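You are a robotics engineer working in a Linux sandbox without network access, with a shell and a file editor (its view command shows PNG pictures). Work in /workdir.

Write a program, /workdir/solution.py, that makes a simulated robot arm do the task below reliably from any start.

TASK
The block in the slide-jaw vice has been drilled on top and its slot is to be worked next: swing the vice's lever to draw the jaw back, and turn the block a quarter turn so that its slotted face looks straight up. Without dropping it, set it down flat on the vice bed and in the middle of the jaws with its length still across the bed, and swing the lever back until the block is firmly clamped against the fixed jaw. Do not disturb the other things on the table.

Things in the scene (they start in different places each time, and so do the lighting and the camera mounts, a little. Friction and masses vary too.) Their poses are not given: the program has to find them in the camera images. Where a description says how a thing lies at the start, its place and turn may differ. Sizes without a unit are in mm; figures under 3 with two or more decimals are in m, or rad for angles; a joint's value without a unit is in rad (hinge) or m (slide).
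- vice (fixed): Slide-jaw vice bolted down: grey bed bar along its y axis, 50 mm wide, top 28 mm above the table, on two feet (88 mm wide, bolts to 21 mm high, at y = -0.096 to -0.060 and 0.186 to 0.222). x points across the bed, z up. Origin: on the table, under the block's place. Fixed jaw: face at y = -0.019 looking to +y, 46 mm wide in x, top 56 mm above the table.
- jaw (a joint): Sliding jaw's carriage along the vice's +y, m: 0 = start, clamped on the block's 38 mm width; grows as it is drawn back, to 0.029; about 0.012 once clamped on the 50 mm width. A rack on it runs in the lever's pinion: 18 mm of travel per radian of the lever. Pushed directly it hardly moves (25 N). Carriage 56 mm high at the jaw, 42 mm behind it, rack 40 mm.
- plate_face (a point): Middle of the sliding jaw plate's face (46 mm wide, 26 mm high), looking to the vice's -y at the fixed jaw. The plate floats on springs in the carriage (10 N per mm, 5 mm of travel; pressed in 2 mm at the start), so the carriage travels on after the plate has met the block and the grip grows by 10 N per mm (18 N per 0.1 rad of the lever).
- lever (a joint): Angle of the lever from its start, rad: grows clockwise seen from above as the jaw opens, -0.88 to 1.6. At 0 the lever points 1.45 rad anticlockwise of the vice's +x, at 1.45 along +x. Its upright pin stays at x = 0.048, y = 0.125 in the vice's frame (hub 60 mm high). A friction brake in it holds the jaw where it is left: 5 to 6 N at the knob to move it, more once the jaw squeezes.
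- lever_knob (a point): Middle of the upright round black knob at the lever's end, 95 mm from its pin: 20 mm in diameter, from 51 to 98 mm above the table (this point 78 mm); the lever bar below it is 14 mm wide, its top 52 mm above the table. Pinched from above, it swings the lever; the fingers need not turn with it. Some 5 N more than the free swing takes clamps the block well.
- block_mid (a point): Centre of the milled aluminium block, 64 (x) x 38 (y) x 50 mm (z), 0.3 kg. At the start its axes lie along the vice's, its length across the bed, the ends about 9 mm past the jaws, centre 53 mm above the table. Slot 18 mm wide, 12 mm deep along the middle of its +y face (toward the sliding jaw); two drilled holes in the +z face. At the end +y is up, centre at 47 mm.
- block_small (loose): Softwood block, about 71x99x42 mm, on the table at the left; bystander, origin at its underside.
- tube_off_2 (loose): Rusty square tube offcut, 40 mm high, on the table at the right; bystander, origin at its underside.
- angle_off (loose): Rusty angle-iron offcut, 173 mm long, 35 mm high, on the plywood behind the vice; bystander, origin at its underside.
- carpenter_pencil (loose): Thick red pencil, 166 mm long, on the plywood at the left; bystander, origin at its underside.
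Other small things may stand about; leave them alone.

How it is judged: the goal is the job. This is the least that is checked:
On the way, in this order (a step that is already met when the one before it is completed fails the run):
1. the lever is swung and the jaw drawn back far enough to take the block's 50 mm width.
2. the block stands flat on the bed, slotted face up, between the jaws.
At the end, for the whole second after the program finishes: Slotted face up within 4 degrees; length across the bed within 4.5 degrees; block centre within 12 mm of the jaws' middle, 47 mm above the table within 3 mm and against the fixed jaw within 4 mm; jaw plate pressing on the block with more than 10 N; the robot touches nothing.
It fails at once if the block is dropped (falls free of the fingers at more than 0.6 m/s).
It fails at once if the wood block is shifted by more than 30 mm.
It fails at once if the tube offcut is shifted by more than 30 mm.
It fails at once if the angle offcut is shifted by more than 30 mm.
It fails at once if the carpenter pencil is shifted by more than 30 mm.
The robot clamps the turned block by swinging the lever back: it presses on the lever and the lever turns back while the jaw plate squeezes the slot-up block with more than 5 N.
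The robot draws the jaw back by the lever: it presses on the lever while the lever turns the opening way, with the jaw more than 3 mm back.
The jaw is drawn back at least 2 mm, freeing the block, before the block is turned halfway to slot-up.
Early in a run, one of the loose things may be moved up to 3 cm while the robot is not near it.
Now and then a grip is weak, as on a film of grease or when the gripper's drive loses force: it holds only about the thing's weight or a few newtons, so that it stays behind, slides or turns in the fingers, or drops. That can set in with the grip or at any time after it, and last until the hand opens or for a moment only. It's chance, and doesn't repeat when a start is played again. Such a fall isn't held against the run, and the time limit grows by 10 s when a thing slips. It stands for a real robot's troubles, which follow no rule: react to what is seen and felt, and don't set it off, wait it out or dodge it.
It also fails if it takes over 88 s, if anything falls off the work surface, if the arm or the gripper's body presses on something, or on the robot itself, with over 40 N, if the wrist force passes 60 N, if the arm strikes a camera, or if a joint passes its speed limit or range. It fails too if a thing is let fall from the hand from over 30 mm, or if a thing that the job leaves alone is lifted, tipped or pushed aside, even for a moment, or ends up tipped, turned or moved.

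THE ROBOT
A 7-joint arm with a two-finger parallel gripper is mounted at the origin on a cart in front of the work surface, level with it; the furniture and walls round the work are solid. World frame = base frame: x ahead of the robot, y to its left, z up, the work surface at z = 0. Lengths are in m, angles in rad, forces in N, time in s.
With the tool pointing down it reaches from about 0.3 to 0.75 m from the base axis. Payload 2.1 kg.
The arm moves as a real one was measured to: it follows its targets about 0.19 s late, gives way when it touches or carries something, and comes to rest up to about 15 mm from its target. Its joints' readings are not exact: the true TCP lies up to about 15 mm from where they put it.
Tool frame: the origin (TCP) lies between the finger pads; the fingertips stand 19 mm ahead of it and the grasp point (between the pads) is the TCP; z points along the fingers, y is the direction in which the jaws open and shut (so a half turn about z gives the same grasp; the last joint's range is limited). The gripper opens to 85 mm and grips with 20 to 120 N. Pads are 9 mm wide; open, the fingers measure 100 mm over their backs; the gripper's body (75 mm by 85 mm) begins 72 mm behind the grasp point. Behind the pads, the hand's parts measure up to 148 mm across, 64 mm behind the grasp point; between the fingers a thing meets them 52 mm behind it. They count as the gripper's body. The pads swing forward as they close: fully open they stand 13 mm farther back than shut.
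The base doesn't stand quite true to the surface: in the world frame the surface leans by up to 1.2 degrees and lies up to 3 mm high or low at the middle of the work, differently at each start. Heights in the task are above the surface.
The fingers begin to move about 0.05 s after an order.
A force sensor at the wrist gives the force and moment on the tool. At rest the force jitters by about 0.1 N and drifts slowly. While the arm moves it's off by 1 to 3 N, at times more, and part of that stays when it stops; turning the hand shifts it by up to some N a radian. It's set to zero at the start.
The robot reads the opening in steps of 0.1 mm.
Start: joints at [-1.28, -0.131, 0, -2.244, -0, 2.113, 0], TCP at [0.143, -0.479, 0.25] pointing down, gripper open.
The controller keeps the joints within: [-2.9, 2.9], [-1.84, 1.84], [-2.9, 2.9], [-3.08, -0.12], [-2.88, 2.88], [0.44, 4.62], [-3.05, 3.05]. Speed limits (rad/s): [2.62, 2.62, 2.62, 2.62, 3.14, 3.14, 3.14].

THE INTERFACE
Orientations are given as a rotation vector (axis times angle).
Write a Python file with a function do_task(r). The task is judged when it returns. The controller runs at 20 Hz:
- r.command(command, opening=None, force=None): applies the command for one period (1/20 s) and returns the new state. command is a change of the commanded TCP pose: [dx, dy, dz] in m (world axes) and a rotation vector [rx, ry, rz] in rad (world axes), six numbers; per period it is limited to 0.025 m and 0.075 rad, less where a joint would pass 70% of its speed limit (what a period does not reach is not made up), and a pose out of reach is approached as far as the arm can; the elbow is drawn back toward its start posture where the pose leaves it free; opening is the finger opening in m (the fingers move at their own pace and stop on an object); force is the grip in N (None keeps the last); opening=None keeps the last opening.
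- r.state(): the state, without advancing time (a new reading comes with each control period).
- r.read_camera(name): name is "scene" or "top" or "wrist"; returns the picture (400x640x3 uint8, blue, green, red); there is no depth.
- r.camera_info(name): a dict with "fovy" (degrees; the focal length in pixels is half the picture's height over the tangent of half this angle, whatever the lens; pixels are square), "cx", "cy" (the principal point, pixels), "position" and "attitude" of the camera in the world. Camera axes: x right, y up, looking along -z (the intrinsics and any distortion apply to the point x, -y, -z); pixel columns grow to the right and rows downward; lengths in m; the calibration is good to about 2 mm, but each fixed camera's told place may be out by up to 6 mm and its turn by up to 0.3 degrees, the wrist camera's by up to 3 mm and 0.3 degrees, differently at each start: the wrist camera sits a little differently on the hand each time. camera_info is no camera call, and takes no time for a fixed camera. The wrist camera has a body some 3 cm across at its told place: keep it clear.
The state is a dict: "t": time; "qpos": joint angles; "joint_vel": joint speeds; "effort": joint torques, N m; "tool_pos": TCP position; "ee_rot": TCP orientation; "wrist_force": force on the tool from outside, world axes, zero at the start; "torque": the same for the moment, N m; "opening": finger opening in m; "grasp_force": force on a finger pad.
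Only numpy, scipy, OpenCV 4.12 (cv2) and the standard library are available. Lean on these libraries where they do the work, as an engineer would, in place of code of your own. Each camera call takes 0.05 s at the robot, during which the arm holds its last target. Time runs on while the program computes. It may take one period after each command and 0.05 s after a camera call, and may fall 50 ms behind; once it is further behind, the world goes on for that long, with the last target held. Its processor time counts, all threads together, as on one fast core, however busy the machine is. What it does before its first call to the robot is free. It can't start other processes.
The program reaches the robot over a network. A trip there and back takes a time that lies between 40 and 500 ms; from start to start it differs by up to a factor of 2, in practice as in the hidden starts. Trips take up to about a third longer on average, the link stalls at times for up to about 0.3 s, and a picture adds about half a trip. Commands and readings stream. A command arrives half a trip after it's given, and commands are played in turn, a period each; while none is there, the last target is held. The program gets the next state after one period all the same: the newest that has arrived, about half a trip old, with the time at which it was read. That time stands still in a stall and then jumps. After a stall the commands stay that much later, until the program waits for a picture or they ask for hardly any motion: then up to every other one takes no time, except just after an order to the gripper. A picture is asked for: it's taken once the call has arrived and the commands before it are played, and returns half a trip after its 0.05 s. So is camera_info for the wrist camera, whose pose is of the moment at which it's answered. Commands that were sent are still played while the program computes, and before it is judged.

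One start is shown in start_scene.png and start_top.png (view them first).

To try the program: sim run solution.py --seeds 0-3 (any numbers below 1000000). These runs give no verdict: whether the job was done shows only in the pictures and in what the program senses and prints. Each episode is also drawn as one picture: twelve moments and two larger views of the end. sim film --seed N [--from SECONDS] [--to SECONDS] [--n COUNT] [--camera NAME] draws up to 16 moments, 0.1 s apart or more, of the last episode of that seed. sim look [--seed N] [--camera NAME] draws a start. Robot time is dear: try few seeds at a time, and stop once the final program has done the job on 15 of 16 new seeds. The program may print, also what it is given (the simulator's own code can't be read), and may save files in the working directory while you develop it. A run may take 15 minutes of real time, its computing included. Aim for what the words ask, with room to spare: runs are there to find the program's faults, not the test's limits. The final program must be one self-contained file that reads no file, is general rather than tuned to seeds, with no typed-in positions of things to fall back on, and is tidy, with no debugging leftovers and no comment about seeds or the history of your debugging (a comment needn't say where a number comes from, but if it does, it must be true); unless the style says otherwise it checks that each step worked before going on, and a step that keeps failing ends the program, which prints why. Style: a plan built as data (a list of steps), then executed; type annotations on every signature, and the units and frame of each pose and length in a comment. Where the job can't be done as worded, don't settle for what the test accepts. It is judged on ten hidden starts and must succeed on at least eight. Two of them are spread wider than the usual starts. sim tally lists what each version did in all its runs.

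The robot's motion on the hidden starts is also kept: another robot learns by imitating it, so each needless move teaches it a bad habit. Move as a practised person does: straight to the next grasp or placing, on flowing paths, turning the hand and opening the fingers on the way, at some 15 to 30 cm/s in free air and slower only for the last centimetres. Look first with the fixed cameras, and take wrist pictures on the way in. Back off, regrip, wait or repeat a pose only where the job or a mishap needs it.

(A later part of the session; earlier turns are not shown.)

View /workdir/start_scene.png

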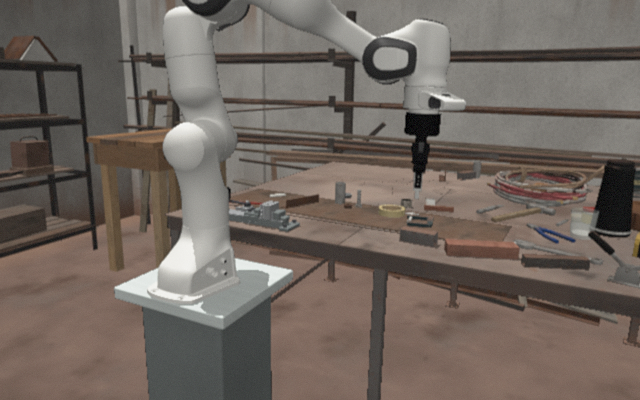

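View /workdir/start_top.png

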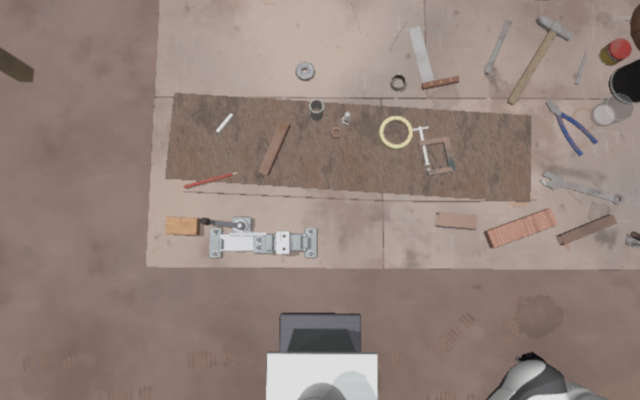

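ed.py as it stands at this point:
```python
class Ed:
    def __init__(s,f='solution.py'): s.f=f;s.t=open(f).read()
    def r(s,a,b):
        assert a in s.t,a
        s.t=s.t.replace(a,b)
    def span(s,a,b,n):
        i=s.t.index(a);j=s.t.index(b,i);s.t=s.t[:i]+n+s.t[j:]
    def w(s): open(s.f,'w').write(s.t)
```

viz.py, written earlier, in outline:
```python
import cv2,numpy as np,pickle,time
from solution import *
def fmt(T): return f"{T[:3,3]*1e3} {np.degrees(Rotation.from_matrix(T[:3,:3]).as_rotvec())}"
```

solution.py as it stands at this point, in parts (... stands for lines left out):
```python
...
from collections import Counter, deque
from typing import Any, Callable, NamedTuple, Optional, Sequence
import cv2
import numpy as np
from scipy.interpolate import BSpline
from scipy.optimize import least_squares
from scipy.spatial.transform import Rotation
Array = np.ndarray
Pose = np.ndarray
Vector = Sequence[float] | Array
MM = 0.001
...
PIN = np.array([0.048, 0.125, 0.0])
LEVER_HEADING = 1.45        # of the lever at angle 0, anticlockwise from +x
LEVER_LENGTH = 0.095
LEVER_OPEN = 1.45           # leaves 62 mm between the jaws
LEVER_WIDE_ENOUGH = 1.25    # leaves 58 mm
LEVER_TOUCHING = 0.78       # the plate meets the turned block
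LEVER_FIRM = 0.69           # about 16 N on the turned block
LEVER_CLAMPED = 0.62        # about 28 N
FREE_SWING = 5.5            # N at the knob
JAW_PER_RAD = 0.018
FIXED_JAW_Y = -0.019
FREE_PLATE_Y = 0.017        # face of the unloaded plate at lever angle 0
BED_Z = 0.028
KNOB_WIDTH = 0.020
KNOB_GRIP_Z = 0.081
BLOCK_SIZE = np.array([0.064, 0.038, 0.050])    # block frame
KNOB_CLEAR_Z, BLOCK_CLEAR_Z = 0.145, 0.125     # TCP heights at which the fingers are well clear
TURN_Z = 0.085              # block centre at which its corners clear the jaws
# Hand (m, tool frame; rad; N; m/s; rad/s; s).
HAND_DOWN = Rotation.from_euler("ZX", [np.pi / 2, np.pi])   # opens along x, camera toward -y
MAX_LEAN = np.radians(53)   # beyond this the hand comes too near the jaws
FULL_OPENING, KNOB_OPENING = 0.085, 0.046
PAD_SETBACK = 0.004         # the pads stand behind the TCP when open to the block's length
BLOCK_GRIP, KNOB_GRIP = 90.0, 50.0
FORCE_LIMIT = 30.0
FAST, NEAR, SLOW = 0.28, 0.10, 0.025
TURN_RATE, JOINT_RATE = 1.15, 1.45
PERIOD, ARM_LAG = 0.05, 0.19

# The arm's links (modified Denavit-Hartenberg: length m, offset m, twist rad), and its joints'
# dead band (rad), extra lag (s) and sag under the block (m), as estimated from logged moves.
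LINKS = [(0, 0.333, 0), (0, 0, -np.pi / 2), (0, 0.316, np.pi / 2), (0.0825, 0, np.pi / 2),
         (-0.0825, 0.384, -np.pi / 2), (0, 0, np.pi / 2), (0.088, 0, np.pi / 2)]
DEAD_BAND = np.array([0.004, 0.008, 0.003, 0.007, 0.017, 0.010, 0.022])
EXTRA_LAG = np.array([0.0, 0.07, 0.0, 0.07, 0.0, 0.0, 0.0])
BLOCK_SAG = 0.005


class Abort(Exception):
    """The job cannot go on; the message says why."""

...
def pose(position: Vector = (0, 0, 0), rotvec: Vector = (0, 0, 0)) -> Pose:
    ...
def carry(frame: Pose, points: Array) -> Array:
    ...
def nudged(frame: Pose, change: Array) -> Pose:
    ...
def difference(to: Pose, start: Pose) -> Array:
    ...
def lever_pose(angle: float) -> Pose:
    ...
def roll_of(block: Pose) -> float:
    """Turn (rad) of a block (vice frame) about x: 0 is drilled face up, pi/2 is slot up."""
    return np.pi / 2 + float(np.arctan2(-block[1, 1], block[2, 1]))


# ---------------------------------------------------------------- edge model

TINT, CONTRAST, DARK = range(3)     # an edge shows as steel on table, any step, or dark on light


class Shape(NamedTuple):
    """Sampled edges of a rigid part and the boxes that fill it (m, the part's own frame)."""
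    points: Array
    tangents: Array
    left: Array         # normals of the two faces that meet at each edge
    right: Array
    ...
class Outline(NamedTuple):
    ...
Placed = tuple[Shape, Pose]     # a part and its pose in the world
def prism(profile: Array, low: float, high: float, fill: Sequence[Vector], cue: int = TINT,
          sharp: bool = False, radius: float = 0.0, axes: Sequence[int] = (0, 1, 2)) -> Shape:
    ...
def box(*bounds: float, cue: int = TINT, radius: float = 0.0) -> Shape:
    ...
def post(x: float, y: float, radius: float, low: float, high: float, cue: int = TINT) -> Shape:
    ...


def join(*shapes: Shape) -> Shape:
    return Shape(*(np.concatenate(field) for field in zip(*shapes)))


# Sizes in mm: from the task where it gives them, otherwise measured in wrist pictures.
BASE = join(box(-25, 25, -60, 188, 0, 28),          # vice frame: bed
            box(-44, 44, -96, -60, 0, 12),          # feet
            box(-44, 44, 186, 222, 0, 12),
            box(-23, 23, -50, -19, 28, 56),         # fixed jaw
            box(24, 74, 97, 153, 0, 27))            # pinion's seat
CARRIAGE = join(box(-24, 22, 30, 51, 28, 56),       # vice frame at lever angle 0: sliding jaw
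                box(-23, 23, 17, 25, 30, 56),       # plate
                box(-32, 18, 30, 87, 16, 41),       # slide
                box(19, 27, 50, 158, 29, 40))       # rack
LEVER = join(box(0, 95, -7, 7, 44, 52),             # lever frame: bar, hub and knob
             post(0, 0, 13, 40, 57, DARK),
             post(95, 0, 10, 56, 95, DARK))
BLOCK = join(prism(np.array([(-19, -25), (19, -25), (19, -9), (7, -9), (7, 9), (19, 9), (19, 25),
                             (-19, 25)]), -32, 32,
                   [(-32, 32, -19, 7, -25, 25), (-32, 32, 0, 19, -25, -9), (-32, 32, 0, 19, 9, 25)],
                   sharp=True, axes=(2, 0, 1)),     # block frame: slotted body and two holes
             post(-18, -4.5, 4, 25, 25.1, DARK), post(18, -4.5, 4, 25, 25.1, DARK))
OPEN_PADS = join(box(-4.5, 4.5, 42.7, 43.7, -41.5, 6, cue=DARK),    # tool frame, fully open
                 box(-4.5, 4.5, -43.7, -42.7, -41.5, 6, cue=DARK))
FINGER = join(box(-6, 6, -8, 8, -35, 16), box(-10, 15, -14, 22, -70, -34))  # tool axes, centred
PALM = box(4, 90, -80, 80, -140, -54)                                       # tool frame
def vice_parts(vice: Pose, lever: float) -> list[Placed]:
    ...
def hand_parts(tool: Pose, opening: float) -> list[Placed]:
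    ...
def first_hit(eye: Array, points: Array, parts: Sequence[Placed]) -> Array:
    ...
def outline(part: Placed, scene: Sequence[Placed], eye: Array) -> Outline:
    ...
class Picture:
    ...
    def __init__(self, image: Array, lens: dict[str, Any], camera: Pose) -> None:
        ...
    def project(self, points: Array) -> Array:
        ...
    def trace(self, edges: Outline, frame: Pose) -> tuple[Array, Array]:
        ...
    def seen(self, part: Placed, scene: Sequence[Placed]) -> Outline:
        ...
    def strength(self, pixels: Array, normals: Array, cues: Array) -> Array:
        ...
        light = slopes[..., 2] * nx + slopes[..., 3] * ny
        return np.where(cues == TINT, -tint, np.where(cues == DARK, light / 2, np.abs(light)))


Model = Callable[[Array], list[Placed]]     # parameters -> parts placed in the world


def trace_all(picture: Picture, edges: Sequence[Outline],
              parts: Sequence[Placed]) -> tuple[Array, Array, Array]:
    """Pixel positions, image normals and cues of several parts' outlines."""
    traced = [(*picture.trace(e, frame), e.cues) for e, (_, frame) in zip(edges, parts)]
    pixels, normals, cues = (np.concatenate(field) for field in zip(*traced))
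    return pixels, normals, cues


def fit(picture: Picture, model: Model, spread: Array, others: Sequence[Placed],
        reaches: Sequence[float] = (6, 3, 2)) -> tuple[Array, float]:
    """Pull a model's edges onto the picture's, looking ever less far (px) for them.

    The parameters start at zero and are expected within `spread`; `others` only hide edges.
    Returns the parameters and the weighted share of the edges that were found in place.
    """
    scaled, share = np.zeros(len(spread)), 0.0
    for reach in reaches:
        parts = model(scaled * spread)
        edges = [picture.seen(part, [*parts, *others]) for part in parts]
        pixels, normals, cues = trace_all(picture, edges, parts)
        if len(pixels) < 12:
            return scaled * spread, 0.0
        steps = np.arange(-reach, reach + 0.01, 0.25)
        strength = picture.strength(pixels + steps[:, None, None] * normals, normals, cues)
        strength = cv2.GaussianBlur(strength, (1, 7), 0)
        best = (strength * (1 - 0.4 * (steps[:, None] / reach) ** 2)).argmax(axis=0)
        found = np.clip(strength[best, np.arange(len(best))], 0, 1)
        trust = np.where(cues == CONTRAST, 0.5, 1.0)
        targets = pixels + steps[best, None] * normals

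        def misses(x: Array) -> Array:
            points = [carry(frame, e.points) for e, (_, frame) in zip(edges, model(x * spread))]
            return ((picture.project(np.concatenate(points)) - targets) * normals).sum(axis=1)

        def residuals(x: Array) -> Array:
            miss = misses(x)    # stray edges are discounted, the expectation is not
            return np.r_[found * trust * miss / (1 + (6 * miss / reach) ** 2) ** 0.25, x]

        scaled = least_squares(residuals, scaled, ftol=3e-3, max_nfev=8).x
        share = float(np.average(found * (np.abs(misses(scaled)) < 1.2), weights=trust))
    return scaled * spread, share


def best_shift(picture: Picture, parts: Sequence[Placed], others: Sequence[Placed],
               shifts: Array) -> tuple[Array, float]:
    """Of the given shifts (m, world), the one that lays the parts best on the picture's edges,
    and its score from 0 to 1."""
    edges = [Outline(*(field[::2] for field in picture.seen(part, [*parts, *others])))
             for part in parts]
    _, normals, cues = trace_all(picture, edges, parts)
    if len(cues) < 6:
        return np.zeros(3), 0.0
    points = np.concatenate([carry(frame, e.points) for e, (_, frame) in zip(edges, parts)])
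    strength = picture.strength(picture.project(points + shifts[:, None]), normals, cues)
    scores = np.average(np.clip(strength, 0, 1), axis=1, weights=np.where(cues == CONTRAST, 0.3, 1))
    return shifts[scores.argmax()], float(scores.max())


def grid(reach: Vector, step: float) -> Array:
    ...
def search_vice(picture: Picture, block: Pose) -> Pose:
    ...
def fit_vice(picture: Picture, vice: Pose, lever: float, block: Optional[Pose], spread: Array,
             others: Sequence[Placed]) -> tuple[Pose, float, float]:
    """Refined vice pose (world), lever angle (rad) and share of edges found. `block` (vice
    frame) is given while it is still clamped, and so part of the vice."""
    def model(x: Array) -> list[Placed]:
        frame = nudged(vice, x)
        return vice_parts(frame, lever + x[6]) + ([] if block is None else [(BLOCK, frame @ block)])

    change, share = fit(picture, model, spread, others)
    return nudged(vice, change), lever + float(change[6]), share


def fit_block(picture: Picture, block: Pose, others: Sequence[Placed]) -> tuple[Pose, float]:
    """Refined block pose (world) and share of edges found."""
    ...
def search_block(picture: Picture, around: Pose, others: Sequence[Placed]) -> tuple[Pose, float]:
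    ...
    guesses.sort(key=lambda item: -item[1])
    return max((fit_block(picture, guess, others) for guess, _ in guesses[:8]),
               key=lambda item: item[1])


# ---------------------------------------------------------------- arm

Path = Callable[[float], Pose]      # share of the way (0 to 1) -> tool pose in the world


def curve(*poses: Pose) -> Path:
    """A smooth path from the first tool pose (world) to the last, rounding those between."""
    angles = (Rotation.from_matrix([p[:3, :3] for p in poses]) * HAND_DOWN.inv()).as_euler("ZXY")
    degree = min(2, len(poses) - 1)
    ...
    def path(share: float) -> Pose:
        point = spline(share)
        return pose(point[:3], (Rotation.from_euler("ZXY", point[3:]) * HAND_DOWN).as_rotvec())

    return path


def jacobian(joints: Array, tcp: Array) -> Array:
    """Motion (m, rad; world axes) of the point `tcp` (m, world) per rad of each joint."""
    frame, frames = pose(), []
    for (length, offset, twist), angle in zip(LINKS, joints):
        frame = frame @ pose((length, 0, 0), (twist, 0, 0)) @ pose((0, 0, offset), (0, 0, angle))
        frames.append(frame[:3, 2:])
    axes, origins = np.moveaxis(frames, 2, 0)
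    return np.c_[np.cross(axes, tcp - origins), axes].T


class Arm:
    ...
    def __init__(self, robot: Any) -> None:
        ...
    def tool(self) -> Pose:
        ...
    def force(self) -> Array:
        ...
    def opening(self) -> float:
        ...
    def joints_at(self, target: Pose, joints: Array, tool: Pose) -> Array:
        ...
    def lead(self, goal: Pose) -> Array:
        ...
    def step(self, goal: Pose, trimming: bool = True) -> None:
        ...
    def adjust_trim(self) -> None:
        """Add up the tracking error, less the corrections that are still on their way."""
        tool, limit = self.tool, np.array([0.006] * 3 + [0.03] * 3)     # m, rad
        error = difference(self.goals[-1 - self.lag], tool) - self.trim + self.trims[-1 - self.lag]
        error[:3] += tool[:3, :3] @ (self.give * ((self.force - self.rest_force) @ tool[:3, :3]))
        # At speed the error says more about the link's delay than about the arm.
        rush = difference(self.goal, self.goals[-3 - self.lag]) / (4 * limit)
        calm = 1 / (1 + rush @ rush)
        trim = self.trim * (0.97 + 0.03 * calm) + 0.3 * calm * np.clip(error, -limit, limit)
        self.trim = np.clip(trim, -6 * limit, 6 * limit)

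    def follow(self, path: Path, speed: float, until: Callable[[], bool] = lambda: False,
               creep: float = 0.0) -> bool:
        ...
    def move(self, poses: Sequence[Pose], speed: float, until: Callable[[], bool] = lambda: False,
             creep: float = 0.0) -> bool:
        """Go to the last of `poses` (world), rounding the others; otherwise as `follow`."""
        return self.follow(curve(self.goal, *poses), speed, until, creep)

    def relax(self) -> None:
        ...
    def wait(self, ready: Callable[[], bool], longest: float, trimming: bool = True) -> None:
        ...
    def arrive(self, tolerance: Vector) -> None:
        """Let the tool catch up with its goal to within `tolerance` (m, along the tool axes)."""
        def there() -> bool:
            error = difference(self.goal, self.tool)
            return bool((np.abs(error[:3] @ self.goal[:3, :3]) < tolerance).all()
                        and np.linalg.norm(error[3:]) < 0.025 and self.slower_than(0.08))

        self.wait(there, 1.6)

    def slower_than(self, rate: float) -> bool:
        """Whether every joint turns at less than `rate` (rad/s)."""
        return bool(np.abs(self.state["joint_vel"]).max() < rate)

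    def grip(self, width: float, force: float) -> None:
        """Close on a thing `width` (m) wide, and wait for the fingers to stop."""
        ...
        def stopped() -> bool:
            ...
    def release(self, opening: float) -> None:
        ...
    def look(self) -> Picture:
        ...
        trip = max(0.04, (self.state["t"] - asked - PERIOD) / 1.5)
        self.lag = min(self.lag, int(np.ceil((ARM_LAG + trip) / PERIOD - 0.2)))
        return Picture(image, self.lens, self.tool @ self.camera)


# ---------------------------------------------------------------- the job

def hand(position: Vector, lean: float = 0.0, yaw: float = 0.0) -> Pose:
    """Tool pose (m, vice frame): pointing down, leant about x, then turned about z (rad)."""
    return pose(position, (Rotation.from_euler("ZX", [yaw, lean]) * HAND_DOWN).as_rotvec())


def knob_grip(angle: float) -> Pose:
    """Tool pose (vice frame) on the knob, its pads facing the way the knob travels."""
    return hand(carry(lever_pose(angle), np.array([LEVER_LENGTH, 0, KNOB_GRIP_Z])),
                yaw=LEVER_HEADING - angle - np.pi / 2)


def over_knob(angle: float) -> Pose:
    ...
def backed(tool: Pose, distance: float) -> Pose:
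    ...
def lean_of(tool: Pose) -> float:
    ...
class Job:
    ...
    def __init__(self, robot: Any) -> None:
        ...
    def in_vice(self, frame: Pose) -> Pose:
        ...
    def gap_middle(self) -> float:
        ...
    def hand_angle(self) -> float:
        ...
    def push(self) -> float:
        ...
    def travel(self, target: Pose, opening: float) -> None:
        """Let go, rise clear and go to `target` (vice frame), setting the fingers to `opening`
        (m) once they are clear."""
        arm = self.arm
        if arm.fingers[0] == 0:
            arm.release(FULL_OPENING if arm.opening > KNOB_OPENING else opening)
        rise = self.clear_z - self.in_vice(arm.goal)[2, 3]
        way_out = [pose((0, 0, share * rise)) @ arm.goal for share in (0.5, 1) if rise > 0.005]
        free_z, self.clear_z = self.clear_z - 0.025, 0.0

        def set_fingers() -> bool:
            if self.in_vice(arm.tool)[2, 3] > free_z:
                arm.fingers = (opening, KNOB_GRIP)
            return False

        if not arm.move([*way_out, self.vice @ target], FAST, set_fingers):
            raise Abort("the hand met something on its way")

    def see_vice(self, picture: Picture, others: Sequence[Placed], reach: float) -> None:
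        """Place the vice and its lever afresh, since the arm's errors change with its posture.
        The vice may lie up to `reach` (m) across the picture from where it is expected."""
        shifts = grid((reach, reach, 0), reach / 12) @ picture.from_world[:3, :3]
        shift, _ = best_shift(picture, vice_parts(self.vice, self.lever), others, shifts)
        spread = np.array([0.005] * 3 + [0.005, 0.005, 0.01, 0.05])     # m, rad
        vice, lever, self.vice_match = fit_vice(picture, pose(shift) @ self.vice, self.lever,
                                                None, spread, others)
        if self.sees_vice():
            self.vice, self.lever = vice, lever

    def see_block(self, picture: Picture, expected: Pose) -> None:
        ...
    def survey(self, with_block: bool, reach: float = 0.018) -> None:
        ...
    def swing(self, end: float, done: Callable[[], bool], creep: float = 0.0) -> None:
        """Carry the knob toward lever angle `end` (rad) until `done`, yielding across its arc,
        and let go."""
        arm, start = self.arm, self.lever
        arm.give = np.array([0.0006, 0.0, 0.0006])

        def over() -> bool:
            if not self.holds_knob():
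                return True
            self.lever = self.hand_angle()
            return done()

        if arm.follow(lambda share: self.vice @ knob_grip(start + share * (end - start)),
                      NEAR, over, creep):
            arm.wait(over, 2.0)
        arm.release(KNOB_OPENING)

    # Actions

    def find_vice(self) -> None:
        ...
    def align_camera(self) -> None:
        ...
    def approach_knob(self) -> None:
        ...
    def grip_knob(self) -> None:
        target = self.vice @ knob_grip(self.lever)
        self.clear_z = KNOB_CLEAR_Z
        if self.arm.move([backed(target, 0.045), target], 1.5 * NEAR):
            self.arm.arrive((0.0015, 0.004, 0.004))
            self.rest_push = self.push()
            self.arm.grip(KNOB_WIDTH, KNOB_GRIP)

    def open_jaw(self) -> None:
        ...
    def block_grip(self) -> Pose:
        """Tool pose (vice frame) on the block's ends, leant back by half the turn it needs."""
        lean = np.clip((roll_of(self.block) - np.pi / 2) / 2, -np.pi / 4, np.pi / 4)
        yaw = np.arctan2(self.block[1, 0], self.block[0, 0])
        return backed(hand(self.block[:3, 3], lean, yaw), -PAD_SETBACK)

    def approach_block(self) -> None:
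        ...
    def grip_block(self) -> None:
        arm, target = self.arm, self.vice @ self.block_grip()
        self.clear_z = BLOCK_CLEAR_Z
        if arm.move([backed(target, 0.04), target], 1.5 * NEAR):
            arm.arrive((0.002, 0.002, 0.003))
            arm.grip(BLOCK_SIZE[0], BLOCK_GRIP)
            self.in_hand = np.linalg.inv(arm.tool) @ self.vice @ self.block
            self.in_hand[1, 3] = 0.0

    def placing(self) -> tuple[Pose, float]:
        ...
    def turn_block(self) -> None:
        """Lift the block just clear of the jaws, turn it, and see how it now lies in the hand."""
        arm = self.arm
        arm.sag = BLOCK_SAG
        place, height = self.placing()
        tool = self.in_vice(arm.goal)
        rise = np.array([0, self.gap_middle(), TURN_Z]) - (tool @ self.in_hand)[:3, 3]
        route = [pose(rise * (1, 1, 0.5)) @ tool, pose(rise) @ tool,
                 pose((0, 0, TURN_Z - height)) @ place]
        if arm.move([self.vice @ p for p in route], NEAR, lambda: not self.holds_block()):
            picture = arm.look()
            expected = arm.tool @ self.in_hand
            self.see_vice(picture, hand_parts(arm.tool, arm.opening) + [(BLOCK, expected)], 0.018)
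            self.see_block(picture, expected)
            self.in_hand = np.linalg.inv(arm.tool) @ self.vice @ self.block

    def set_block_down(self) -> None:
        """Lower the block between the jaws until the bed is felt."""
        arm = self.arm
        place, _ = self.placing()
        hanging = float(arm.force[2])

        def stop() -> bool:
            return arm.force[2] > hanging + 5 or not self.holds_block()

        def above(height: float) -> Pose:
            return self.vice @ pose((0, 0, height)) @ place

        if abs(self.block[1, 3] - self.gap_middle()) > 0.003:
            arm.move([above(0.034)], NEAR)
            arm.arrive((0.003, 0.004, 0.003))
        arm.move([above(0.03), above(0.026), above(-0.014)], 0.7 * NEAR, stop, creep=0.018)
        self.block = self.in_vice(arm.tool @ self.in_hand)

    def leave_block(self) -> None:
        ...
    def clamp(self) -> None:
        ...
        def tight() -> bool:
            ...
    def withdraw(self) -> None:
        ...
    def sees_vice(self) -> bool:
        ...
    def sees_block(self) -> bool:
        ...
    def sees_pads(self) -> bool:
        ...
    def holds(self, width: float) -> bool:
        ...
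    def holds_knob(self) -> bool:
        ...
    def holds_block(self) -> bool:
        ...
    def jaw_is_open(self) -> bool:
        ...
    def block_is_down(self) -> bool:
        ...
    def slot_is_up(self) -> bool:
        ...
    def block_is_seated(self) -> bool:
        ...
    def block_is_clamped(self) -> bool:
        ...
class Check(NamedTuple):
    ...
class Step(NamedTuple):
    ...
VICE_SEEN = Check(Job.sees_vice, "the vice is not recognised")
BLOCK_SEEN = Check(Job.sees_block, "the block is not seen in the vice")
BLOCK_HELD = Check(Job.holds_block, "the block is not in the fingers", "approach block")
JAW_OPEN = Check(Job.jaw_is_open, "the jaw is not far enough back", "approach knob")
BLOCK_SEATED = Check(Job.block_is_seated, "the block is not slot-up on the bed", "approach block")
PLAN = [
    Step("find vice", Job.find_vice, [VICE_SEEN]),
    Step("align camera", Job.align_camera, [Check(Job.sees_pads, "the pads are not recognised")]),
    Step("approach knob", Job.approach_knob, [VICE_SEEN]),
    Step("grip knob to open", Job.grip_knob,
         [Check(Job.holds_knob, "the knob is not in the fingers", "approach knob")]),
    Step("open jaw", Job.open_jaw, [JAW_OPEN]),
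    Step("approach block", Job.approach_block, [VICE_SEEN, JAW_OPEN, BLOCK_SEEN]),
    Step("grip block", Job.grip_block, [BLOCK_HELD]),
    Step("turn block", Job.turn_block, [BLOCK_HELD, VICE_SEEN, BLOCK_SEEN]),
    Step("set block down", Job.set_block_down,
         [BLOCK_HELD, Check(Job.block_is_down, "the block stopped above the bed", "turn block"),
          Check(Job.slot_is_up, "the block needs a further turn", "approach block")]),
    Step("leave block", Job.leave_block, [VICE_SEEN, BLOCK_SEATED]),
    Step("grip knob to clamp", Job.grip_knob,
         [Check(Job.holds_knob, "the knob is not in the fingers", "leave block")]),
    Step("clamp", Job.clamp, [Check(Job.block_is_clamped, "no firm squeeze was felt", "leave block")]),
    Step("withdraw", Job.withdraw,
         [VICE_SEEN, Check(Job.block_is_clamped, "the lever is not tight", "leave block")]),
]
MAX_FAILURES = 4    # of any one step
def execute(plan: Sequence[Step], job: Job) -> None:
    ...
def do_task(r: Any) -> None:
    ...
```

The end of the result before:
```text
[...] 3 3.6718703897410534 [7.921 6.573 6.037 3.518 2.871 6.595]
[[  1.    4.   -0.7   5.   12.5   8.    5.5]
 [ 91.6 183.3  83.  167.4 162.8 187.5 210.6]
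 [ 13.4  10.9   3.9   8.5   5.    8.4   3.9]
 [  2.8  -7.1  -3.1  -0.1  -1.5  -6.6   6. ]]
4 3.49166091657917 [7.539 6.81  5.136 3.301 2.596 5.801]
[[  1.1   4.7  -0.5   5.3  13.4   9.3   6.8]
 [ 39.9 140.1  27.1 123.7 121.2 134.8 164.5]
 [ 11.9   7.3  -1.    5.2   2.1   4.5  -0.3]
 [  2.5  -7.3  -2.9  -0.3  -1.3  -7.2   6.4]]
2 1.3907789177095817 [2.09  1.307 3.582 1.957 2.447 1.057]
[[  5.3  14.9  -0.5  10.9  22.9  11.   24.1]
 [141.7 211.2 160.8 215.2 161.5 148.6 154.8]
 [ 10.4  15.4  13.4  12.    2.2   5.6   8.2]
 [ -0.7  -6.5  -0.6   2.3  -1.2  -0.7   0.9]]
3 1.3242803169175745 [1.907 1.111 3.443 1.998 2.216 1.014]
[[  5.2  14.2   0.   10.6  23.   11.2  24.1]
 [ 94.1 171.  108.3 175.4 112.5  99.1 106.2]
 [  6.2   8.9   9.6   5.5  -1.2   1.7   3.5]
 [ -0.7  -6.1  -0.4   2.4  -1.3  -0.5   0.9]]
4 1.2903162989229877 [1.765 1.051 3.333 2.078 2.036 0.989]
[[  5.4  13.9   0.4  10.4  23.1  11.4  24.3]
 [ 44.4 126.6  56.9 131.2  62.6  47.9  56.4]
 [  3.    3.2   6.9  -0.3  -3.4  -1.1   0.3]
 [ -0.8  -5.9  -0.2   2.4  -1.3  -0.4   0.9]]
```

```bash
cd /workdir; sed '/^for D in S/,$d' ident3.py > ident4.py; cat >> ident4.py <<'E'
x,_=solve(*design(*S[1],3,'dahl',.001));D=list(S[0]);D[-1]=np.ones(len(D[0]),bool);L=pickle.load(open(sys.argv[1],'rb'))['log']
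A,_=design(*D,3,'dahl',.001);pr=(A@x).reshape(-1,6)
np.set_printoptions(precision=1)
for i in range(0,len(L),4):
    s=L[i][3];T=pose(s['tool_pos'],s['ee_rot'])
    R=[difference(L[max(0,i-d)][4],T)*W-pr[i] for d in range(12)];d=int(np.argmin([np.linalg.norm(r) for r in R]))
    st=max(abs(L[j][3]['t']-L[j-1][3]['t']-.05) for j in range(i-3,i+1))
    if s['grasp_force']==0:print(f"{s['t']:.2f} {L[i][0][:10]} d{d} st{st:.2f}",R[d],s['joint_vel'])
E
python3 ident4.py data/b_467094.pkl data/probe.pkl
```

```text
0.28 align came d0 st29.93 [ 0.2  1.4 -4.1  2.   0.3  0.2] [-0. -0. -0.  0. -0. -0. -0.]
0.62 approach k d4 st0.13 [ 0.   1.4 -4.   1.9  0.4  0.1] [ 0.  0.  0.  0. -0. -0.  0.]
0.82 approach k d2 st0.00 [ 1.   5.5  2.8 -3.5 -2.9 -0.6] [ 0.1 -0.   0.  -0.1 -0.   0.  -0.1]
1.02 approach k d3 st0.00 [-2.3 -1.6  0.2 -2.9 -5.8 -7.4] [ 0.2 -0.2  0.1 -0.3 -0.   0.  -0.3]
1.22 approach k d3 st0.00 [-7.8 -4.1  0.1 -3.4 -2.3 -3.2] [ 0.3 -0.4  0.2 -0.4  0.1  0.1 -0.4]
1.42 approach k d3 st0.00 [-7.1 -5.5  0.3 -2.9 -2.5 -1.8] [ 0.4 -0.3  0.2 -0.4  0.1  0.1 -0.4]
1.62 approach k d3 st0.01 [-5.9 -4.9  0.8 -2.3 -2.5 -1.3] [ 0.4 -0.2  0.2 -0.3  0.1  0.1 -0.4]
1.82 approach k d3 st0.00 [-5.8 -3.9  0.6 -1.5 -2.1 -1. ] [ 0.5 -0.1  0.2 -0.2  0.1  0.1 -0.3]
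2.01 approach k d3 st0.01 [-3.1 -2.4 -2.3  0.3 -1.1  1.1] [ 0.5 -0.   0.2 -0.1  0.1  0.1 -0.3]
2.22 approach k d3 st0.01 [ 2.3 -6.5  7.  -1.5 -3.9 -0.3] [ 0.5  0.1  0.2  0.   0.1  0.2 -0.3]
2.42 approach k d3 st0.00 [-3.2 -2.9 -1.1  1.9  1.  -0.7] [ 0.5  0.2  0.2  0.1  0.   0.1 -0.3]
2.61 approach k d3 st0.01 [-4.6 -5.4 -3.5 -3.1  4.5  3. ] [ 0.4  0.3  0.2  0.2  0.   0.1 -0.3]
2.82 approach k d3 st0.01 [-5.7 -3.1 -5.1  1.3  3.9 -4.5] [ 0.4  0.4  0.2  0.4 -0.1  0.1 -0.3]
3.02 approach k d3 st0.01 [-7.  -3.1 -6.3  1.3  4.7 -5.2] [ 0.4  0.5  0.1  0.5 -0.2  0.  -0.3]
3.22 approach k d2 st0.00 [-1.8  7.7 -8.1  0.6  8.1  6.1] [ 0.4  0.6  0.1  0.5 -0.3 -0.  -0.3]
3.42 approach k d2 st0.00 [-5.4  6.4 -7.6 -1.3 11.5  6.1] [ 0.4  0.6  0.   0.6 -0.3 -0.  -0.3]
3.62 approach k d2 st0.00 [-4.   1.8 -4.2 -2.1  6.6  3.5] [ 0.3  0.5  0.   0.6 -0.2 -0.1 -0.3]
3.82 approach k d3 st0.00 [-2.5 -1.9  0.5 -1.   4.  -2. ] [ 0.2  0.2 -0.1  0.3 -0.1 -0.1 -0.2]
4.02 approach k d5 st0.00 [-0.3 -0.2  0.8 -0.   2.3 -3.7] [ 0.1  0.  -0.1  0.   0.  -0.1 -0.1]
4.22 approach k d4 st0.00 [-2.5 -0.1 -0.1  0.1  3.6 -4. ] [ 0.1 -0.  -0.1  0.1 -0.  -0.  -0. ]
4.42 approach k d7 st0.00 [-2.3  0.1  0.4  1.8  3.5 -4.5] [ 0.1  0.  -0.1  0.   0.  -0.   0. ]
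4.62 approach k d11 st0.00 [-1.7 -0.5  1.5  3.2  3.4 -4.9] [ 0.1  0.  -0.1  0.   0.   0.   0. ]
4.82 approach k d4 st0.00 [-0.3 -3.1  2.6 -0.4  2.1 -2.7] [ 0.1 -0.  -0.1  0.   0.  -0.   0. ]
5.25 grip knob  d1 st0.24 [ 1.   0.5  1.5  0.6  0.7 -0.5] [ 0. -0. -0.  0.  0.  0.  0.]
5.46 grip knob  d3 st0.01 [ 5.6 -0.5  1.2  0.5 -2.5 -3.1] [ 0.1  0.  -0.1  0.   0.   0.  -0. ]
5.66 grip knob  d2 st0.01 [ 6.5  1.2 -2.2 -0.8 -2.3 -3.6] [ 0.2  0.2 -0.1  0.  -0.   0.2 -0. ]
5.86 grip knob  d1 st0.01 [ 8.8 -1.4  1.6 -2.4 -5.4 -2.5] [ 0.1  0.3 -0.1  0.   0.   0.3 -0. ]
6.06 grip knob  d3 st0.01 [ 3.3 -3.2  5.9 -3.  -1.3 -2. ] [ 0.1  0.2 -0.1  0.   0.   0.2  0. ]
6.26 grip knob  d0 st0.01 [-0.8 -3.4  0.7 -3.2  0.6  0.8] [ 0.1  0.  -0.1  0.1  0.   0.   0. ]
6.46 grip knob  d3 st0.00 [-2.2 -4.2  0.2 -2.1  1.4  0.3] [ 0.1  0.  -0.   0.   0.  -0.  -0. ]
8.86 open jaw d9 st0.00 [-0.5  1.7 -1.4  0.2  0.2 -1.2] [-0.  0.  0. -0. -0. -0. -0.]
9.06 approach b d7 st0.00 [ 1.2 -3.8  2.1 -3.8 -2.6 -3.1] [-0.  0.  0.  0. -0. -0. -0.]
9.26 approach b d4 st0.00 [-1.7  4.7  0.3  3.7 -1.  -4.3] [-0.  -0.   0.   0.  -0.1 -0.  -0. ]
9.46 approach b d1 st0.01 [-18.2   2.5   7.2   1.3  12.1  -6. ] [-0.  -0.2  0.   0.1 -0.1 -0.1  0. ]
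9.62 approach b d4 st0.04 [-18.3  -0.3 -32.9   1.7  14.3  -8.4] [-0.1 -0.3  0.1  0.2 -0.1 -0.6 -0.4]
9.85 approach b d5 st0.09 [ 2.6  6.1 -0.9  2.9  0.9 -3.4] [-0.1  0.   0.1  0.  -0.1 -0.2 -0.4]
10.06 approach b d5 st0.01 [ 3.5  5.   4.1  3.6  0.5 -4.3] [-0.   0.1  0.1  0.1 -0.3 -0.5 -0.7]
10.26 approach b d5 st0.00 [ 4.4  6.8  5.3  2.5 -0.2 -2.8] [ 0.   0.1  0.1  0.  -0.4 -0.4 -0.7]
10.46 approach b d4 st0.00 [ 1.2  1.6 13.6 -1.3 -0.4  9.5] [ 0.2  0.   0.  -0.1 -0.5 -0.3 -0.6]
10.66 approach b d5 st0.00 [ 2.9  3.1  7.8  3.6 -4.9 -2.5] [ 0.2 -0.  -0.  -0.3 -0.6  0.  -0.5]
10.86 approach b d5 st0.00 [ 2.   1.3  4.7  4.8 -4.9 -1.8] [ 0.3 -0.2  0.  -0.6 -0.7  0.1 -0.3]
11.06 approach b d5 st0.00 [ 2.5  2.8  5.5  6.6 -4.3 -0.3] [ 0.3 -0.3 -0.  -0.7 -0.7  0.3 -0.1]
11.26 approach b d4 st0.00 [-0.4 -0.3  2.1  1.3 -8.2 -4.1] [ 0.2 -0.2 -0.1 -0.4 -0.4  0.2 -0. ]
11.46 approach b d3 st0.01 [-6.6 -5.  -1.7 -0.3 -1.8 -0. ] [ 0.1 -0.1 -0.1 -0.1 -0.1  0.1 -0. ]
11.66 approach b d5 st0.00 [-7.4 -3.7 -3.9 -0.5  0.2 -1.7] [ 0.  -0.1 -0.1 -0.1 -0.   0.1  0. ]
11.86 approach b d9 st0.00 [-6.7 -3.1 -3.2 -0.8  0.2 -0.7] [ 0. -0. -0. -0. -0.  0.  0.]
12.38 grip block d11 st0.32 [-5.7 -1.9 -3.2  1.1 -0.2 -1.9] [ 0. -0. -0. -0.  0. -0. -0.]
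12.57 grip block d4 st0.00 [-0.9  7.7 -2.5  5.8 -1.9 -7.7] [-0.   0.  -0.1 -0.1  0.   0.1  0. ]
12.78 grip block d1 st0.00 [ 6.6 -2.7 -0.4  8.  -5.4 -4. ] [ 0.   0.1 -0.2 -0.2 -0.   0.3  0.1]
13.18 grip block d5 st0.01 [ 1.9  2.8  4.8  0.2 -0.6  2.3] [-0.   0.  -0.1 -0.  -0.   0.1  0. ]
13.38 grip block d8 st0.00 [-0.1  3.1  4.7  1.   0.   0.2] [ 0. -0. -0. -0. -0.  0.  0.]
13.57 grip block d9 st0.00 [-2.1  1.8  3.9  1.9 -0.  -1.2] [ 0.  0. -0.  0. -0.  0.  0.]
13.78 grip block d3 st0.01 [-3.6 -3.8  4.2 -1.3  1.4  0.1] [ 0.  0. -0.  0. -0.  0. -0.]
13.97 grip block d5 st0.01 [-4.5 -4.7  3.1 -1.3  2.  -0.4] [ 0.  0. -0.  0. -0.  0. -0.]
20.37 leave bloc d11 st0.00 [ 1.3  1.3 -2.1  2.   2.6 -1.6] [-0.  0.  0.  0.  0.  0. -0.]
20.57 leave bloc d3 st0.00 [-3.7  2.9  3.7  0.7  6.5 -4.2] [-0. -0.  0.  0.  0. -0. -0.]
20.77 leave bloc d7 st0.00 [-3.9  3.3  2.9  0.3  6.7 -3.7] [-0.  0.  0.  0.  0. -0. -0.]
20.97 leave bloc d5 st0.00 [-15.2   9.7   4.9   5.1   7.3   1.6] [-0.  -0.1  0.   0.  -0.1  0.   0.1]
21.17 leave bloc d5 st0.01 [-23.2   9.8   1.2   4.3  11.   -0.2] [-0.  -0.4  0.  -0.  -0.1 -0.3  0.3]
21.37 leave bloc d6 st0.00 [-10.6   2.5 -13.2   0.4   1.1  -0.7] [ 0.  -0.6  0.2 -0.4  0.1  0.4  0.8]
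21.57 leave bloc d6 st0.00 [-6.  -4.3 -1.6 -1.8 -3.9  3.1] [ 0.4 -0.4  0.2 -0.4  0.1  1.1  1.2]
21.77 leave bloc d6 st0.00 [-3.4 -1.   1.5  0.6 -2.5  0.3] [ 0.5 -0.2  0.1 -0.2 -0.3  0.9  1.5]
21.97 leave bloc d6 st0.00 [-3.2 -1.1 -3.9  2.9  0.1 -4. ] [ 0.3  0.   0.  -0.  -0.9  0.4  1.8]
22.16 leave bloc d6 st0.01 [ -4.5   2.  -14.5   4.    5.9  -3.3] [ 0.3 -0.  -0.2  0.  -1.   0.2  1.6]
22.37 leave bloc d7 st0.01 [-7.9 -4.1 -8.8  5.   4.1  0.4] [ 0.3  0.  -0.2  0.2 -0.8  0.   1.3]
22.57 leave bloc d6 st0.00 [-3.2 -4.3 -4.6  0.7  3.6 -3.6] [ 0.3  0.1 -0.2  0.2 -0.6 -0.2  1.1]
22.77 leave bloc d6 st0.00 [-4.7 -4.1 -6.  -0.4  4.4 -3. ] [ 0.2  0.1 -0.2  0.3 -0.5 -0.3  1. ]
22.96 leave bloc d6 st0.01 [-4.9 -3.6 -6.8 -1.3  5.4 -4.3] [ 0.2  0.2 -0.2  0.4 -0.3 -0.4  0.9]
23.17 leave bloc d6 st0.01 [-8.4 -3.8 -8.  -2.4  5.5 -0.3] [ 0.2  0.2 -0.1  0.5 -0.2 -0.5  0.8]
23.37 leave bloc d6 st0.00 [ -9.2  -2.9 -12.   -1.1   8.   -3.2] [ 0.2  0.4 -0.1  0.8 -0.  -0.8  0.9]
23.57 leave bloc d7 st0.01 [ 0.7  1.1  0.7  4.6  1.5 -2.9] [ 0.1  0.2 -0.   0.3 -0.  -0.3  0.4]
23.77 leave bloc d2 st0.00 [-0.5  2.4  3.9  6.3  1.2 -0.2] [ 0.   0.1 -0.   0.1  0.  -0.1  0.1]
24.36 grip knob  d2 st0.40 [ 0.4  2.3  7.4  6.7 -3.4 -6.8] [-0.  0. -0.  0.  0.  0. -0.]
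24.57 grip knob  d1 st0.01 [ 0.6 -1.7 -7.6  4.7  1.8 -1.9] [-0.  -0.  -0.  -0.   0.   0.1 -0.1]
24.77 grip knob  d3 st0.00 [ 2.3 -1.  -2.3  3.6  1.5 -5.1] [ 0.   0.1 -0.   0.1  0.   0.1 -0.2]
24.97 grip knob  d3 st0.00 [ 5.2 -2.5  2.9  2.5 -1.2 -4.9] [ 0.   0.3 -0.   0.2  0.   0.2 -0.1]
25.06 grip knob  d5 st0.05 [ 6.1 -3.6  1.5  1.9 -1.1 -5.1] [-0.   0.4 -0.   0.2  0.   0.2 -0.1]
25.37 grip knob  d4 st0.11 [ 1.6 -2.9  4.1  1.8  0.2 -5.7] [-0.   0.1  0.   0.1  0.   0.1 -0. ]
25.57 grip knob  d5 st0.00 [-2.2 -2.4 -1.8  1.7  2.8 -6.4] [-0.   0.  -0.   0.1 -0.   0.  -0. ]
25.77 grip knob  d7 st0.01 [-2.9 -2.  -3.5  1.9  3.9 -7.2] [-0.  0. -0.  0.  0.  0.  0.]
25.97 grip knob  d11 st0.00 [-1.8 -2.6 -2.3  1.8  3.1 -7. ] [-0.  0. -0. -0.  0. -0. -0.]
28.36 clamp d6 st0.01 [-0.5  3.6  5.3  4.6  2.5  1.5] [ 0.   0.  -0.1 -0.  -0.   0.   0.1]
28.57 withdraw d2 st0.05 [-3.2  3.6  0.4  5.   5.2 -3.6] [ 0.  0. -0.  0. -0.  0. -0.]
28.77 withdraw d4 st0.00 [-4.2  1.9  0.9  3.4  6.2 -2.4] [ 0.  0. -0.  0.  0. -0.  0.]
28.96 withdraw d4 st0.01 [-10.8  -4.2   3.   -2.4   7.5   3.4] [ 0.  -0.  -0.   0.2  0.1 -0.1  0. ]
29.17 withdraw d5 st0.01 [-18.5  -3.5 -31.   -3.2  15.6   6.5] [ 0.  -0.3  0.   0.2  0.1 -0.4 -0. ]
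29.37 withdraw d5 st0.00 [ -8.3  -3.9 -17.9   0.7   4.6   7.1] [-0.  -0.6 -0.1 -0.4  0.1 -0.3  0. ]
29.57 withdraw d3 st0.00 [-3.1 -0.1 -5.8  1.2  1.2  9.7] [-0.1 -0.3 -0.1 -0.3  0.  -0.   0. ]
29.77 withdraw d5 st0.00 [-1.6  1.6 -0.8  1.4 -0.6 10.7] [ 0.  -0.  -0.  -0.1  0.  -0.  -0. ]
29.97 withdraw d6 st0.01 [ 0.8  0.6  0.7  1.7 -3.2  0.5] [ 0.  -0.   0.  -0.1  0.  -0.  -0. ]
30.17 withdraw d11 st0.00 [-2.5  0.  -2.8  0.1  2.6 -2.5] [-0. -0. -0. -0.  0.  0. -0.]
```

```bash
cd /workdir; python3 - <<'E'
from ed import Ed
e=Ed()
e.span('BASE = join','BLOCK = join','''BASE = join(box(-25, 25, -62, 188, 0, 28),                  # vice frame: bed
            box(-44, 44, -96, -60, 0, 12.5, radius=2.5),    # feet
            box(-44, 44, 186, 222, 0, 12.5, radius=2.5),
            box(-24, 24, -50, -23, 28, 56, radius=3),       # fixed jaw, its plate and its heel
            box(-23, 23, -24.5, -19, 28, 56),
            box(-17.5, 17.5, -66, -48, 28, 36, radius=3),
            box(24, 74.5, 97, 153, 0, 27, radius=2.5))      # pinion's seat
CARRIAGE = join(box(-24, 24, 31, 51, 28, 57, radius=3),     # vice frame at lever angle 0: jaw
                box(-23, 23, 17, 24.5, 30, 56),             # plate
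                box(-33, 19, 29, 87, 12, 38, radius=2.5),   # slide
                box(19, 28, 49, 158, 29, 40))               # rack
LEVER = join(box(0, 95, -7, 7, 45.5, 52, radius=1),         # lever frame: bar, hub and knob
             post(0, 0, 13.2, 41.5, 53, DARK),
             post(95, 0, 9.8, 54.5, 95, DARK))
''')
e.r('-4.5, 4, 25','-4.2, 4, 25')
e.r('targets = pixels + steps[best, None] * normals','''targets = pixels + (steps[best] + TINT_INSET * (cues == TINT))[:, None] * normals
        ranges = np.linalg.norm(placed_points(edges, parts) - picture.eye, axis=1)
        tolerance = np.maximum(1.2, 0.8 * MM * picture.focal / ranges)      # px''')
e.r('np.abs(misses(scaled)) < 1.2','np.abs(misses(scaled)) < tolerance')
e.r('''            points = [carry(frame, e.points) for e, (_, frame) in zip(edges, model(x * spread))]
            return ((picture.project(np.concatenate(points)) - targets) * normals).sum(axis=1)''','''            points = placed_points(edges, model(x * spread))
            return ((picture.project(points) - targets) * normals).sum(axis=1)''')
e.r('''    points = np.concatenate([carry(frame, e.points) for e, (_, frame) in zip(edges, parts)])
''','''    points = placed_points(edges, parts)
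''')
e.r('def trace_all(','''def placed_points(edges: Sequence[Outline], parts: Sequence[Placed]) -> Array:
    """The points (m, world) of several parts' outlines."""
    return np.concatenate([carry(frame, e.points) for e, (_, frame) in zip(edges, parts)])


def trace_all(''')
e.r('or dark on light\n','or dark on light\nTINT_INSET = 0.28                   # px by which the first kind appears inside the true edge\n')
e.span('Path = Callable','def jacobian','''def to_coordinates(tools: Sequence[Pose]) -> Array:
    """Tool poses as rows of position (m) and turn from pointing down (rad, about z, x, y)."""
    matrices = np.array(tools)
    turns = Rotation.from_matrix(matrices[:, :3, :3]) * HAND_DOWN.inv()
    return np.c_[matrices[:, :3, 3], turns.as_euler("ZXY")]


def hand(position: Vector, yaw: float = 0.0, lean: float = 0.0, tip: float = 0.0) -> Pose:
    """Tool pose at `position` (m), turned from pointing down about z, x and y (rad)."""
    return pose(position, (Rotation.from_euler("ZXY", [yaw, lean, tip]) * HAND_DOWN).as_rotvec())


def curve(tools: Sequence[Pose]) -> list[Pose]:
    """A smooth path from the first tool pose (world) to the last, rounding those between."""
    degree = min(2, len(tools) - 1)
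    knots = np.r_[[0] * degree, np.linspace(0, 1, len(tools) - degree + 1), [1] * degree]
    spline = BSpline(knots, to_coordinates(tools), degree)
    return [hand(row[:3], *row[3:]) for row in spline(np.linspace(0, 1, PATH_POINTS))]


''')
e.r('PERIOD, ARM_LAG = 0.05, 0.19\n','PERIOD, ARM_LAG = 0.05, 0.19\nPATH_POINTS = 36\n')
e.span('def hand(position: Vector, lean','def knob_grip','')
e.r('hand(self.block[:3, 3], lean, yaw)','hand(self.block[:3, 3], yaw, lean)')
e.r('[0.004, 0.008, 0.003, 0.007, 0.017, 0.010, 0.022]','[0.004, 0.010, 0.001, 0.007, 0.017, 0.009, 0.018]')
e.r('[0.0, 0.07, 0.0, 0.07, 0.0, 0.0, 0.0]','[0.0, 0.075, 0.0, 0.05, 0.0, 0.0, 0.0]')
e.r('FAST, NEAR, SLOW = 0.28, 0.10, 0.025','FAST, NEAR, SLOW = 0.30, 0.11, 0.025')
e.span('        error = difference(self.goals[-1 - self.lag]','    def move(','''        # The link's delay varies, so the tool is held against the nearest goal that may be due.
        errors = np.array([difference(self.goals[-self.lag - i], tool) for i in range(6)])
        error = errors[np.linalg.norm(errors / limit, axis=1).argmin()]
        error -= self.trim - self.trims[-2 - self.lag]
        error[:3] += tool[:3, :3] @ (self.give * ((self.force - self.rest_force) @ tool[:3, :3]))
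        rush = difference(self.goal, self.goals[-4 - self.lag]) / (5 * limit)
        calm = 1 / (1 + rush @ rush)    # errors at speed pass by themselves
        trim = self.trim * (0.97 + 0.03 * calm) + 0.3 * calm * np.clip(error, -limit, limit)
        self.trim = np.clip(trim, -6 * limit, 6 * limit)

    def follow(self, path: Sequence[Pose], speed: float, until: Callable[[], bool],
               creep: float = 0.0) -> bool:
        """Run through close-set tool poses (world) at up to `speed` (m/s), slowly for the last
        `creep` (m). False if `until` or a collision stopped it."""
        joints, times = self.joints_at(path[0], self.state["qpos"], self.tool), [0.0]
        for a, b in zip(path, path[1:]):
            shift, turn = np.linalg.norm(difference(b, a).reshape(2, 3), axis=1)
            gone, left = (np.linalg.norm(path[i][:3, 3] - b[:3, 3]) for i in (0, -1))
            pace = SLOW if left < creep else min(speed, NEAR + 1.5 * gone)
            earlier, joints = joints, self.joints_at(b, joints, a)
            times.append(times[-1] + max(shift / pace, turn / TURN_RATE,
                                         np.abs(joints - earlier).max() / JOINT_RATE))
        ramp = np.hanning(9 + round(6 * speed / FAST))[1:-1]
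        ticks = PERIOD * np.arange(2 - len(ramp), times[-1] / PERIOD + len(ramp))
        rows = np.transpose([np.convolve(np.interp(ticks, times, column), ramp / ramp.sum(), "valid")
                             for column in to_coordinates(path).T])
        allowed = max(FORCE_LIMIT, np.linalg.norm(self.force) + 5)
        for row in rows:
            self.step(hand(row[:3], *row[3:]))
            if until() or np.linalg.norm(self.force) > allowed:
                self.relax()
                return False
        return True

''')
e.r('curve(self.goal, *poses)','curve([self.goal, *poses])')
e.span('        def there()','    def slower_than','''        def there() -> bool:
            error = difference(self.goal, self.tool)
            coast = 0.25 * jacobian(self.state["qpos"], self.tool[:3, 3]) @ self.state["joint_vel"]
            now, later = np.abs(np.array([error, error - coast])[:, :3] @ self.goal[:3, :3])
            return bool((np.maximum(now / 2, later) < tolerance).all()
                        and np.linalg.norm(error[3:]) < 0.025)

        self.wait(there, 1.6)

''')
e.r('''        if arm.follow(lambda share: self.vice @ knob_grip(start + share * (end - start)),
                      NEAR, over, creep):''','''        arc = [self.vice @ knob_grip(angle) for angle in np.linspace(self.lever, end, PATH_POINTS)]
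        if arm.follow(arc, NEAR, over, creep):''')
e.r('arm, start = self.arm, self.lever','arm = self.arm')
e.r('if arm.move([backed(target, 0.04), target], 1.5 * NEAR)','if arm.move([backed(target, 0.04), target], NEAR)')
e.r('target], 1.5 * NEAR)','target], 1.3 * NEAR)')
e.r('0.7 * NEAR, stop, creep=0.018','0.5 * NEAR, stop, creep=0.028')
e.r('above(-0.014)','above(-0.018)')
e.r('''        shifts = grid((reach, reach, 0), reach / 12) @ picture.from_world[:3, :3]
        shift, _ = best_shift(picture, vice_parts(self.vice, self.lever), others, shifts)
''','''        shifts = grid((reach, reach, 0), reach / 12) @ picture.from_world[:3, :3]
        shift, _ = best_shift(picture, vice_parts(self.vice, self.lever), others, shifts)
''')
e.r('change, share = fit(picture, model, spread, others)','change, share = fit(picture, model, spread, others, (8, 4, 2.5))')
e.r('0.005, 0.005, 0.01, 0.05])','0.004, 0.004, 0.008, 0.04])')
e.w()
E
cat > vt.py <<'E'
# offline robustness of the vice fit and the block search on saved pictures
import sys
from viz import *
rng=np.random.default_rng(0)
class A:pass
for f in sys.argv[1:]:
  for p in pickle.load(open(f,'rb'))['pics'][2:]:
    P=Picture(p['im'],p['lens'],p['cam']);j=Job.__new__(Job);j.arm=A();j.arm.tool=p['tool'];j.arm.opening=p['opening'];B=p['vice']@p['block'];H=hand_parts(p['tool'],p['opening'])
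    j.vice=p['vice'];j.lever=p['lever'];j.see_vice(P,H+[(BLOCK,B)],.018);V,L=j.vice,j.lever;o=[]
    for k in range(8):
        j.vice=nudged(V,np.r_[rng.uniform(-.009,.009,3),rng.normal(0,.008,3)]);j.lever=L+rng.normal(0,.04);j.see_vice(P,H+[(BLOCK,B)],.018)
        o.append([*abs(difference(j.vice,V)[:3])*1e3,abs(j.lever-L)*100,-j.vice_match*100])
    j.vice,j.lever=V,L;O=vice_parts(V,L)+H;b0,q0=fit_block(P,B,O);t=time.process_time()
    b,q=search_block(P,V@pose((j.in_vice(b0)[0,3]+.003,j.gap_middle(),.066)),O)
    print(f"{p['step']:15}",np.max(o,0),fmt(j.in_vice(b0)),round(q0,2),'|',fmt(j.in_vice(b)),round(q,2),round(time.process_time()-t,2))
E
OMP_NUM_THREADS=1 python3 vt.py data/[ab]_*.pkl
```

```text
approach knob   [  0.4   0.1   0.9   0.5 -93.5] [ 0.1 -0.  50.5] [ 0.1  0.1 -0. ] 0.0 | [ 3.1 -1.  66. ] [ 0.  0. -0.] 0.0 0.15
approach block  [  0.7   1.3   2.1   6.5 -78.6] [-0.6 -0.1 53.1] [-0.2  0.9 -0.2] 0.99 | [-0.5 -0.2 52.9] [-0.2  0.8 -0.2] 0.99 0.36
turn block      [  0.3   1.    0.4   2.9 -68.7] [10.3 18.7 90.5] [90.4 -1.   3.6] 0.95 | [10.9 20.2 90. ] [90.7 -1.4  2.8] 0.96 0.36
leave block     [  0.2   0.1   0.1   0.4 -80.7] [ 4.3 -4.1 67.7] [60.   0.2 -0.6] 0.6 | [ 3.4  6.8 47.3] [90.3  0.6 -0.4] 0.82 0.42
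approach block  [  0.3   0.5   2.4   4.7 -82.1] [ 3.5 10.2 48.7] [100.2   0.3   0.4] 0.96 | [ 3.6 10.5 47.6] [100.3   0.1   0.4] 0.93 0.34
turn block      [  0.3   0.2   1.2   5.2 -69. ] [-4.   3.6 80.9] [79.1 -1.9 -1.3] 0.97 | [-4.2  3.5 81.6] [81.5 -1.3 -1.1] 0.98 0.35
leave block     [  0.2   0.1   0.    0.3 -83. ] [ 5.8 10.1 46.9] [89.8 -0.6 -0.6] 0.77 | [ 6.1  9.9 51.5] [-147.9    0.5    0.2] 0.79 0.43
withdraw        [  0.5   0.1   1.    0.4 -89.1] [ 5.5  4.8 46.2] [90.2 -0.1  0. ] 0.92 | [ 5.4  9.7 43.8] [176.6  -0.7   0.7] 1.0 0.33
approach knob   [  0.4   0.1   0.9   1.  -88.3] [-0.1  0.1 51.2] [-0.1  0.2 -0.1] 0.0 | [ 2.9 -1.1 66. ] [-0.  0.  0.] 0.0 0.15
approach block  [  0.3   0.7   1.6   5.4 -86.4] [ 1.   0.  53.9] [-0.1  0.1 -0. ] 0.98 | [ 1.   0.1 54.1] [-0.1  0.  -0. ] 0.98 0.36
turn block      [  0.3   0.4   0.6   1.5 -89. ] [ 6.5 23.5 91.3] [90.6  0.8  1.5] 0.99 | [ 7.1 18.2 88.3] [-1.1 -0.2 -0.2] 0.75 0.33
turn block      [  0.3   1.9   0.6   1.7 -69.2] [ 7.4 20.9 89.1] [90.6  0.4 -1. ] 0.99 | [ 7.5 22.1 88.8] [-89.1   0.7   0.1] 0.97 0.34
leave block     [  0.2   0.    0.1   0.3 -87. ] [-0.3  9.5 47.9] [89.4 -0.2  0.5] 0.93 | [-0.3  9.5 47.7] [89.6 -0.2  0.5] 0.92 0.39
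withdraw        [  0.3   0.2   1.3   0.4 -86.4] [-0.4  5.2 45.6] [90.5 -0.3  0.7] 0.94 | [-0.4  5.2 45.7] [90.4 -0.2  0.4] 0.94 0.31
```

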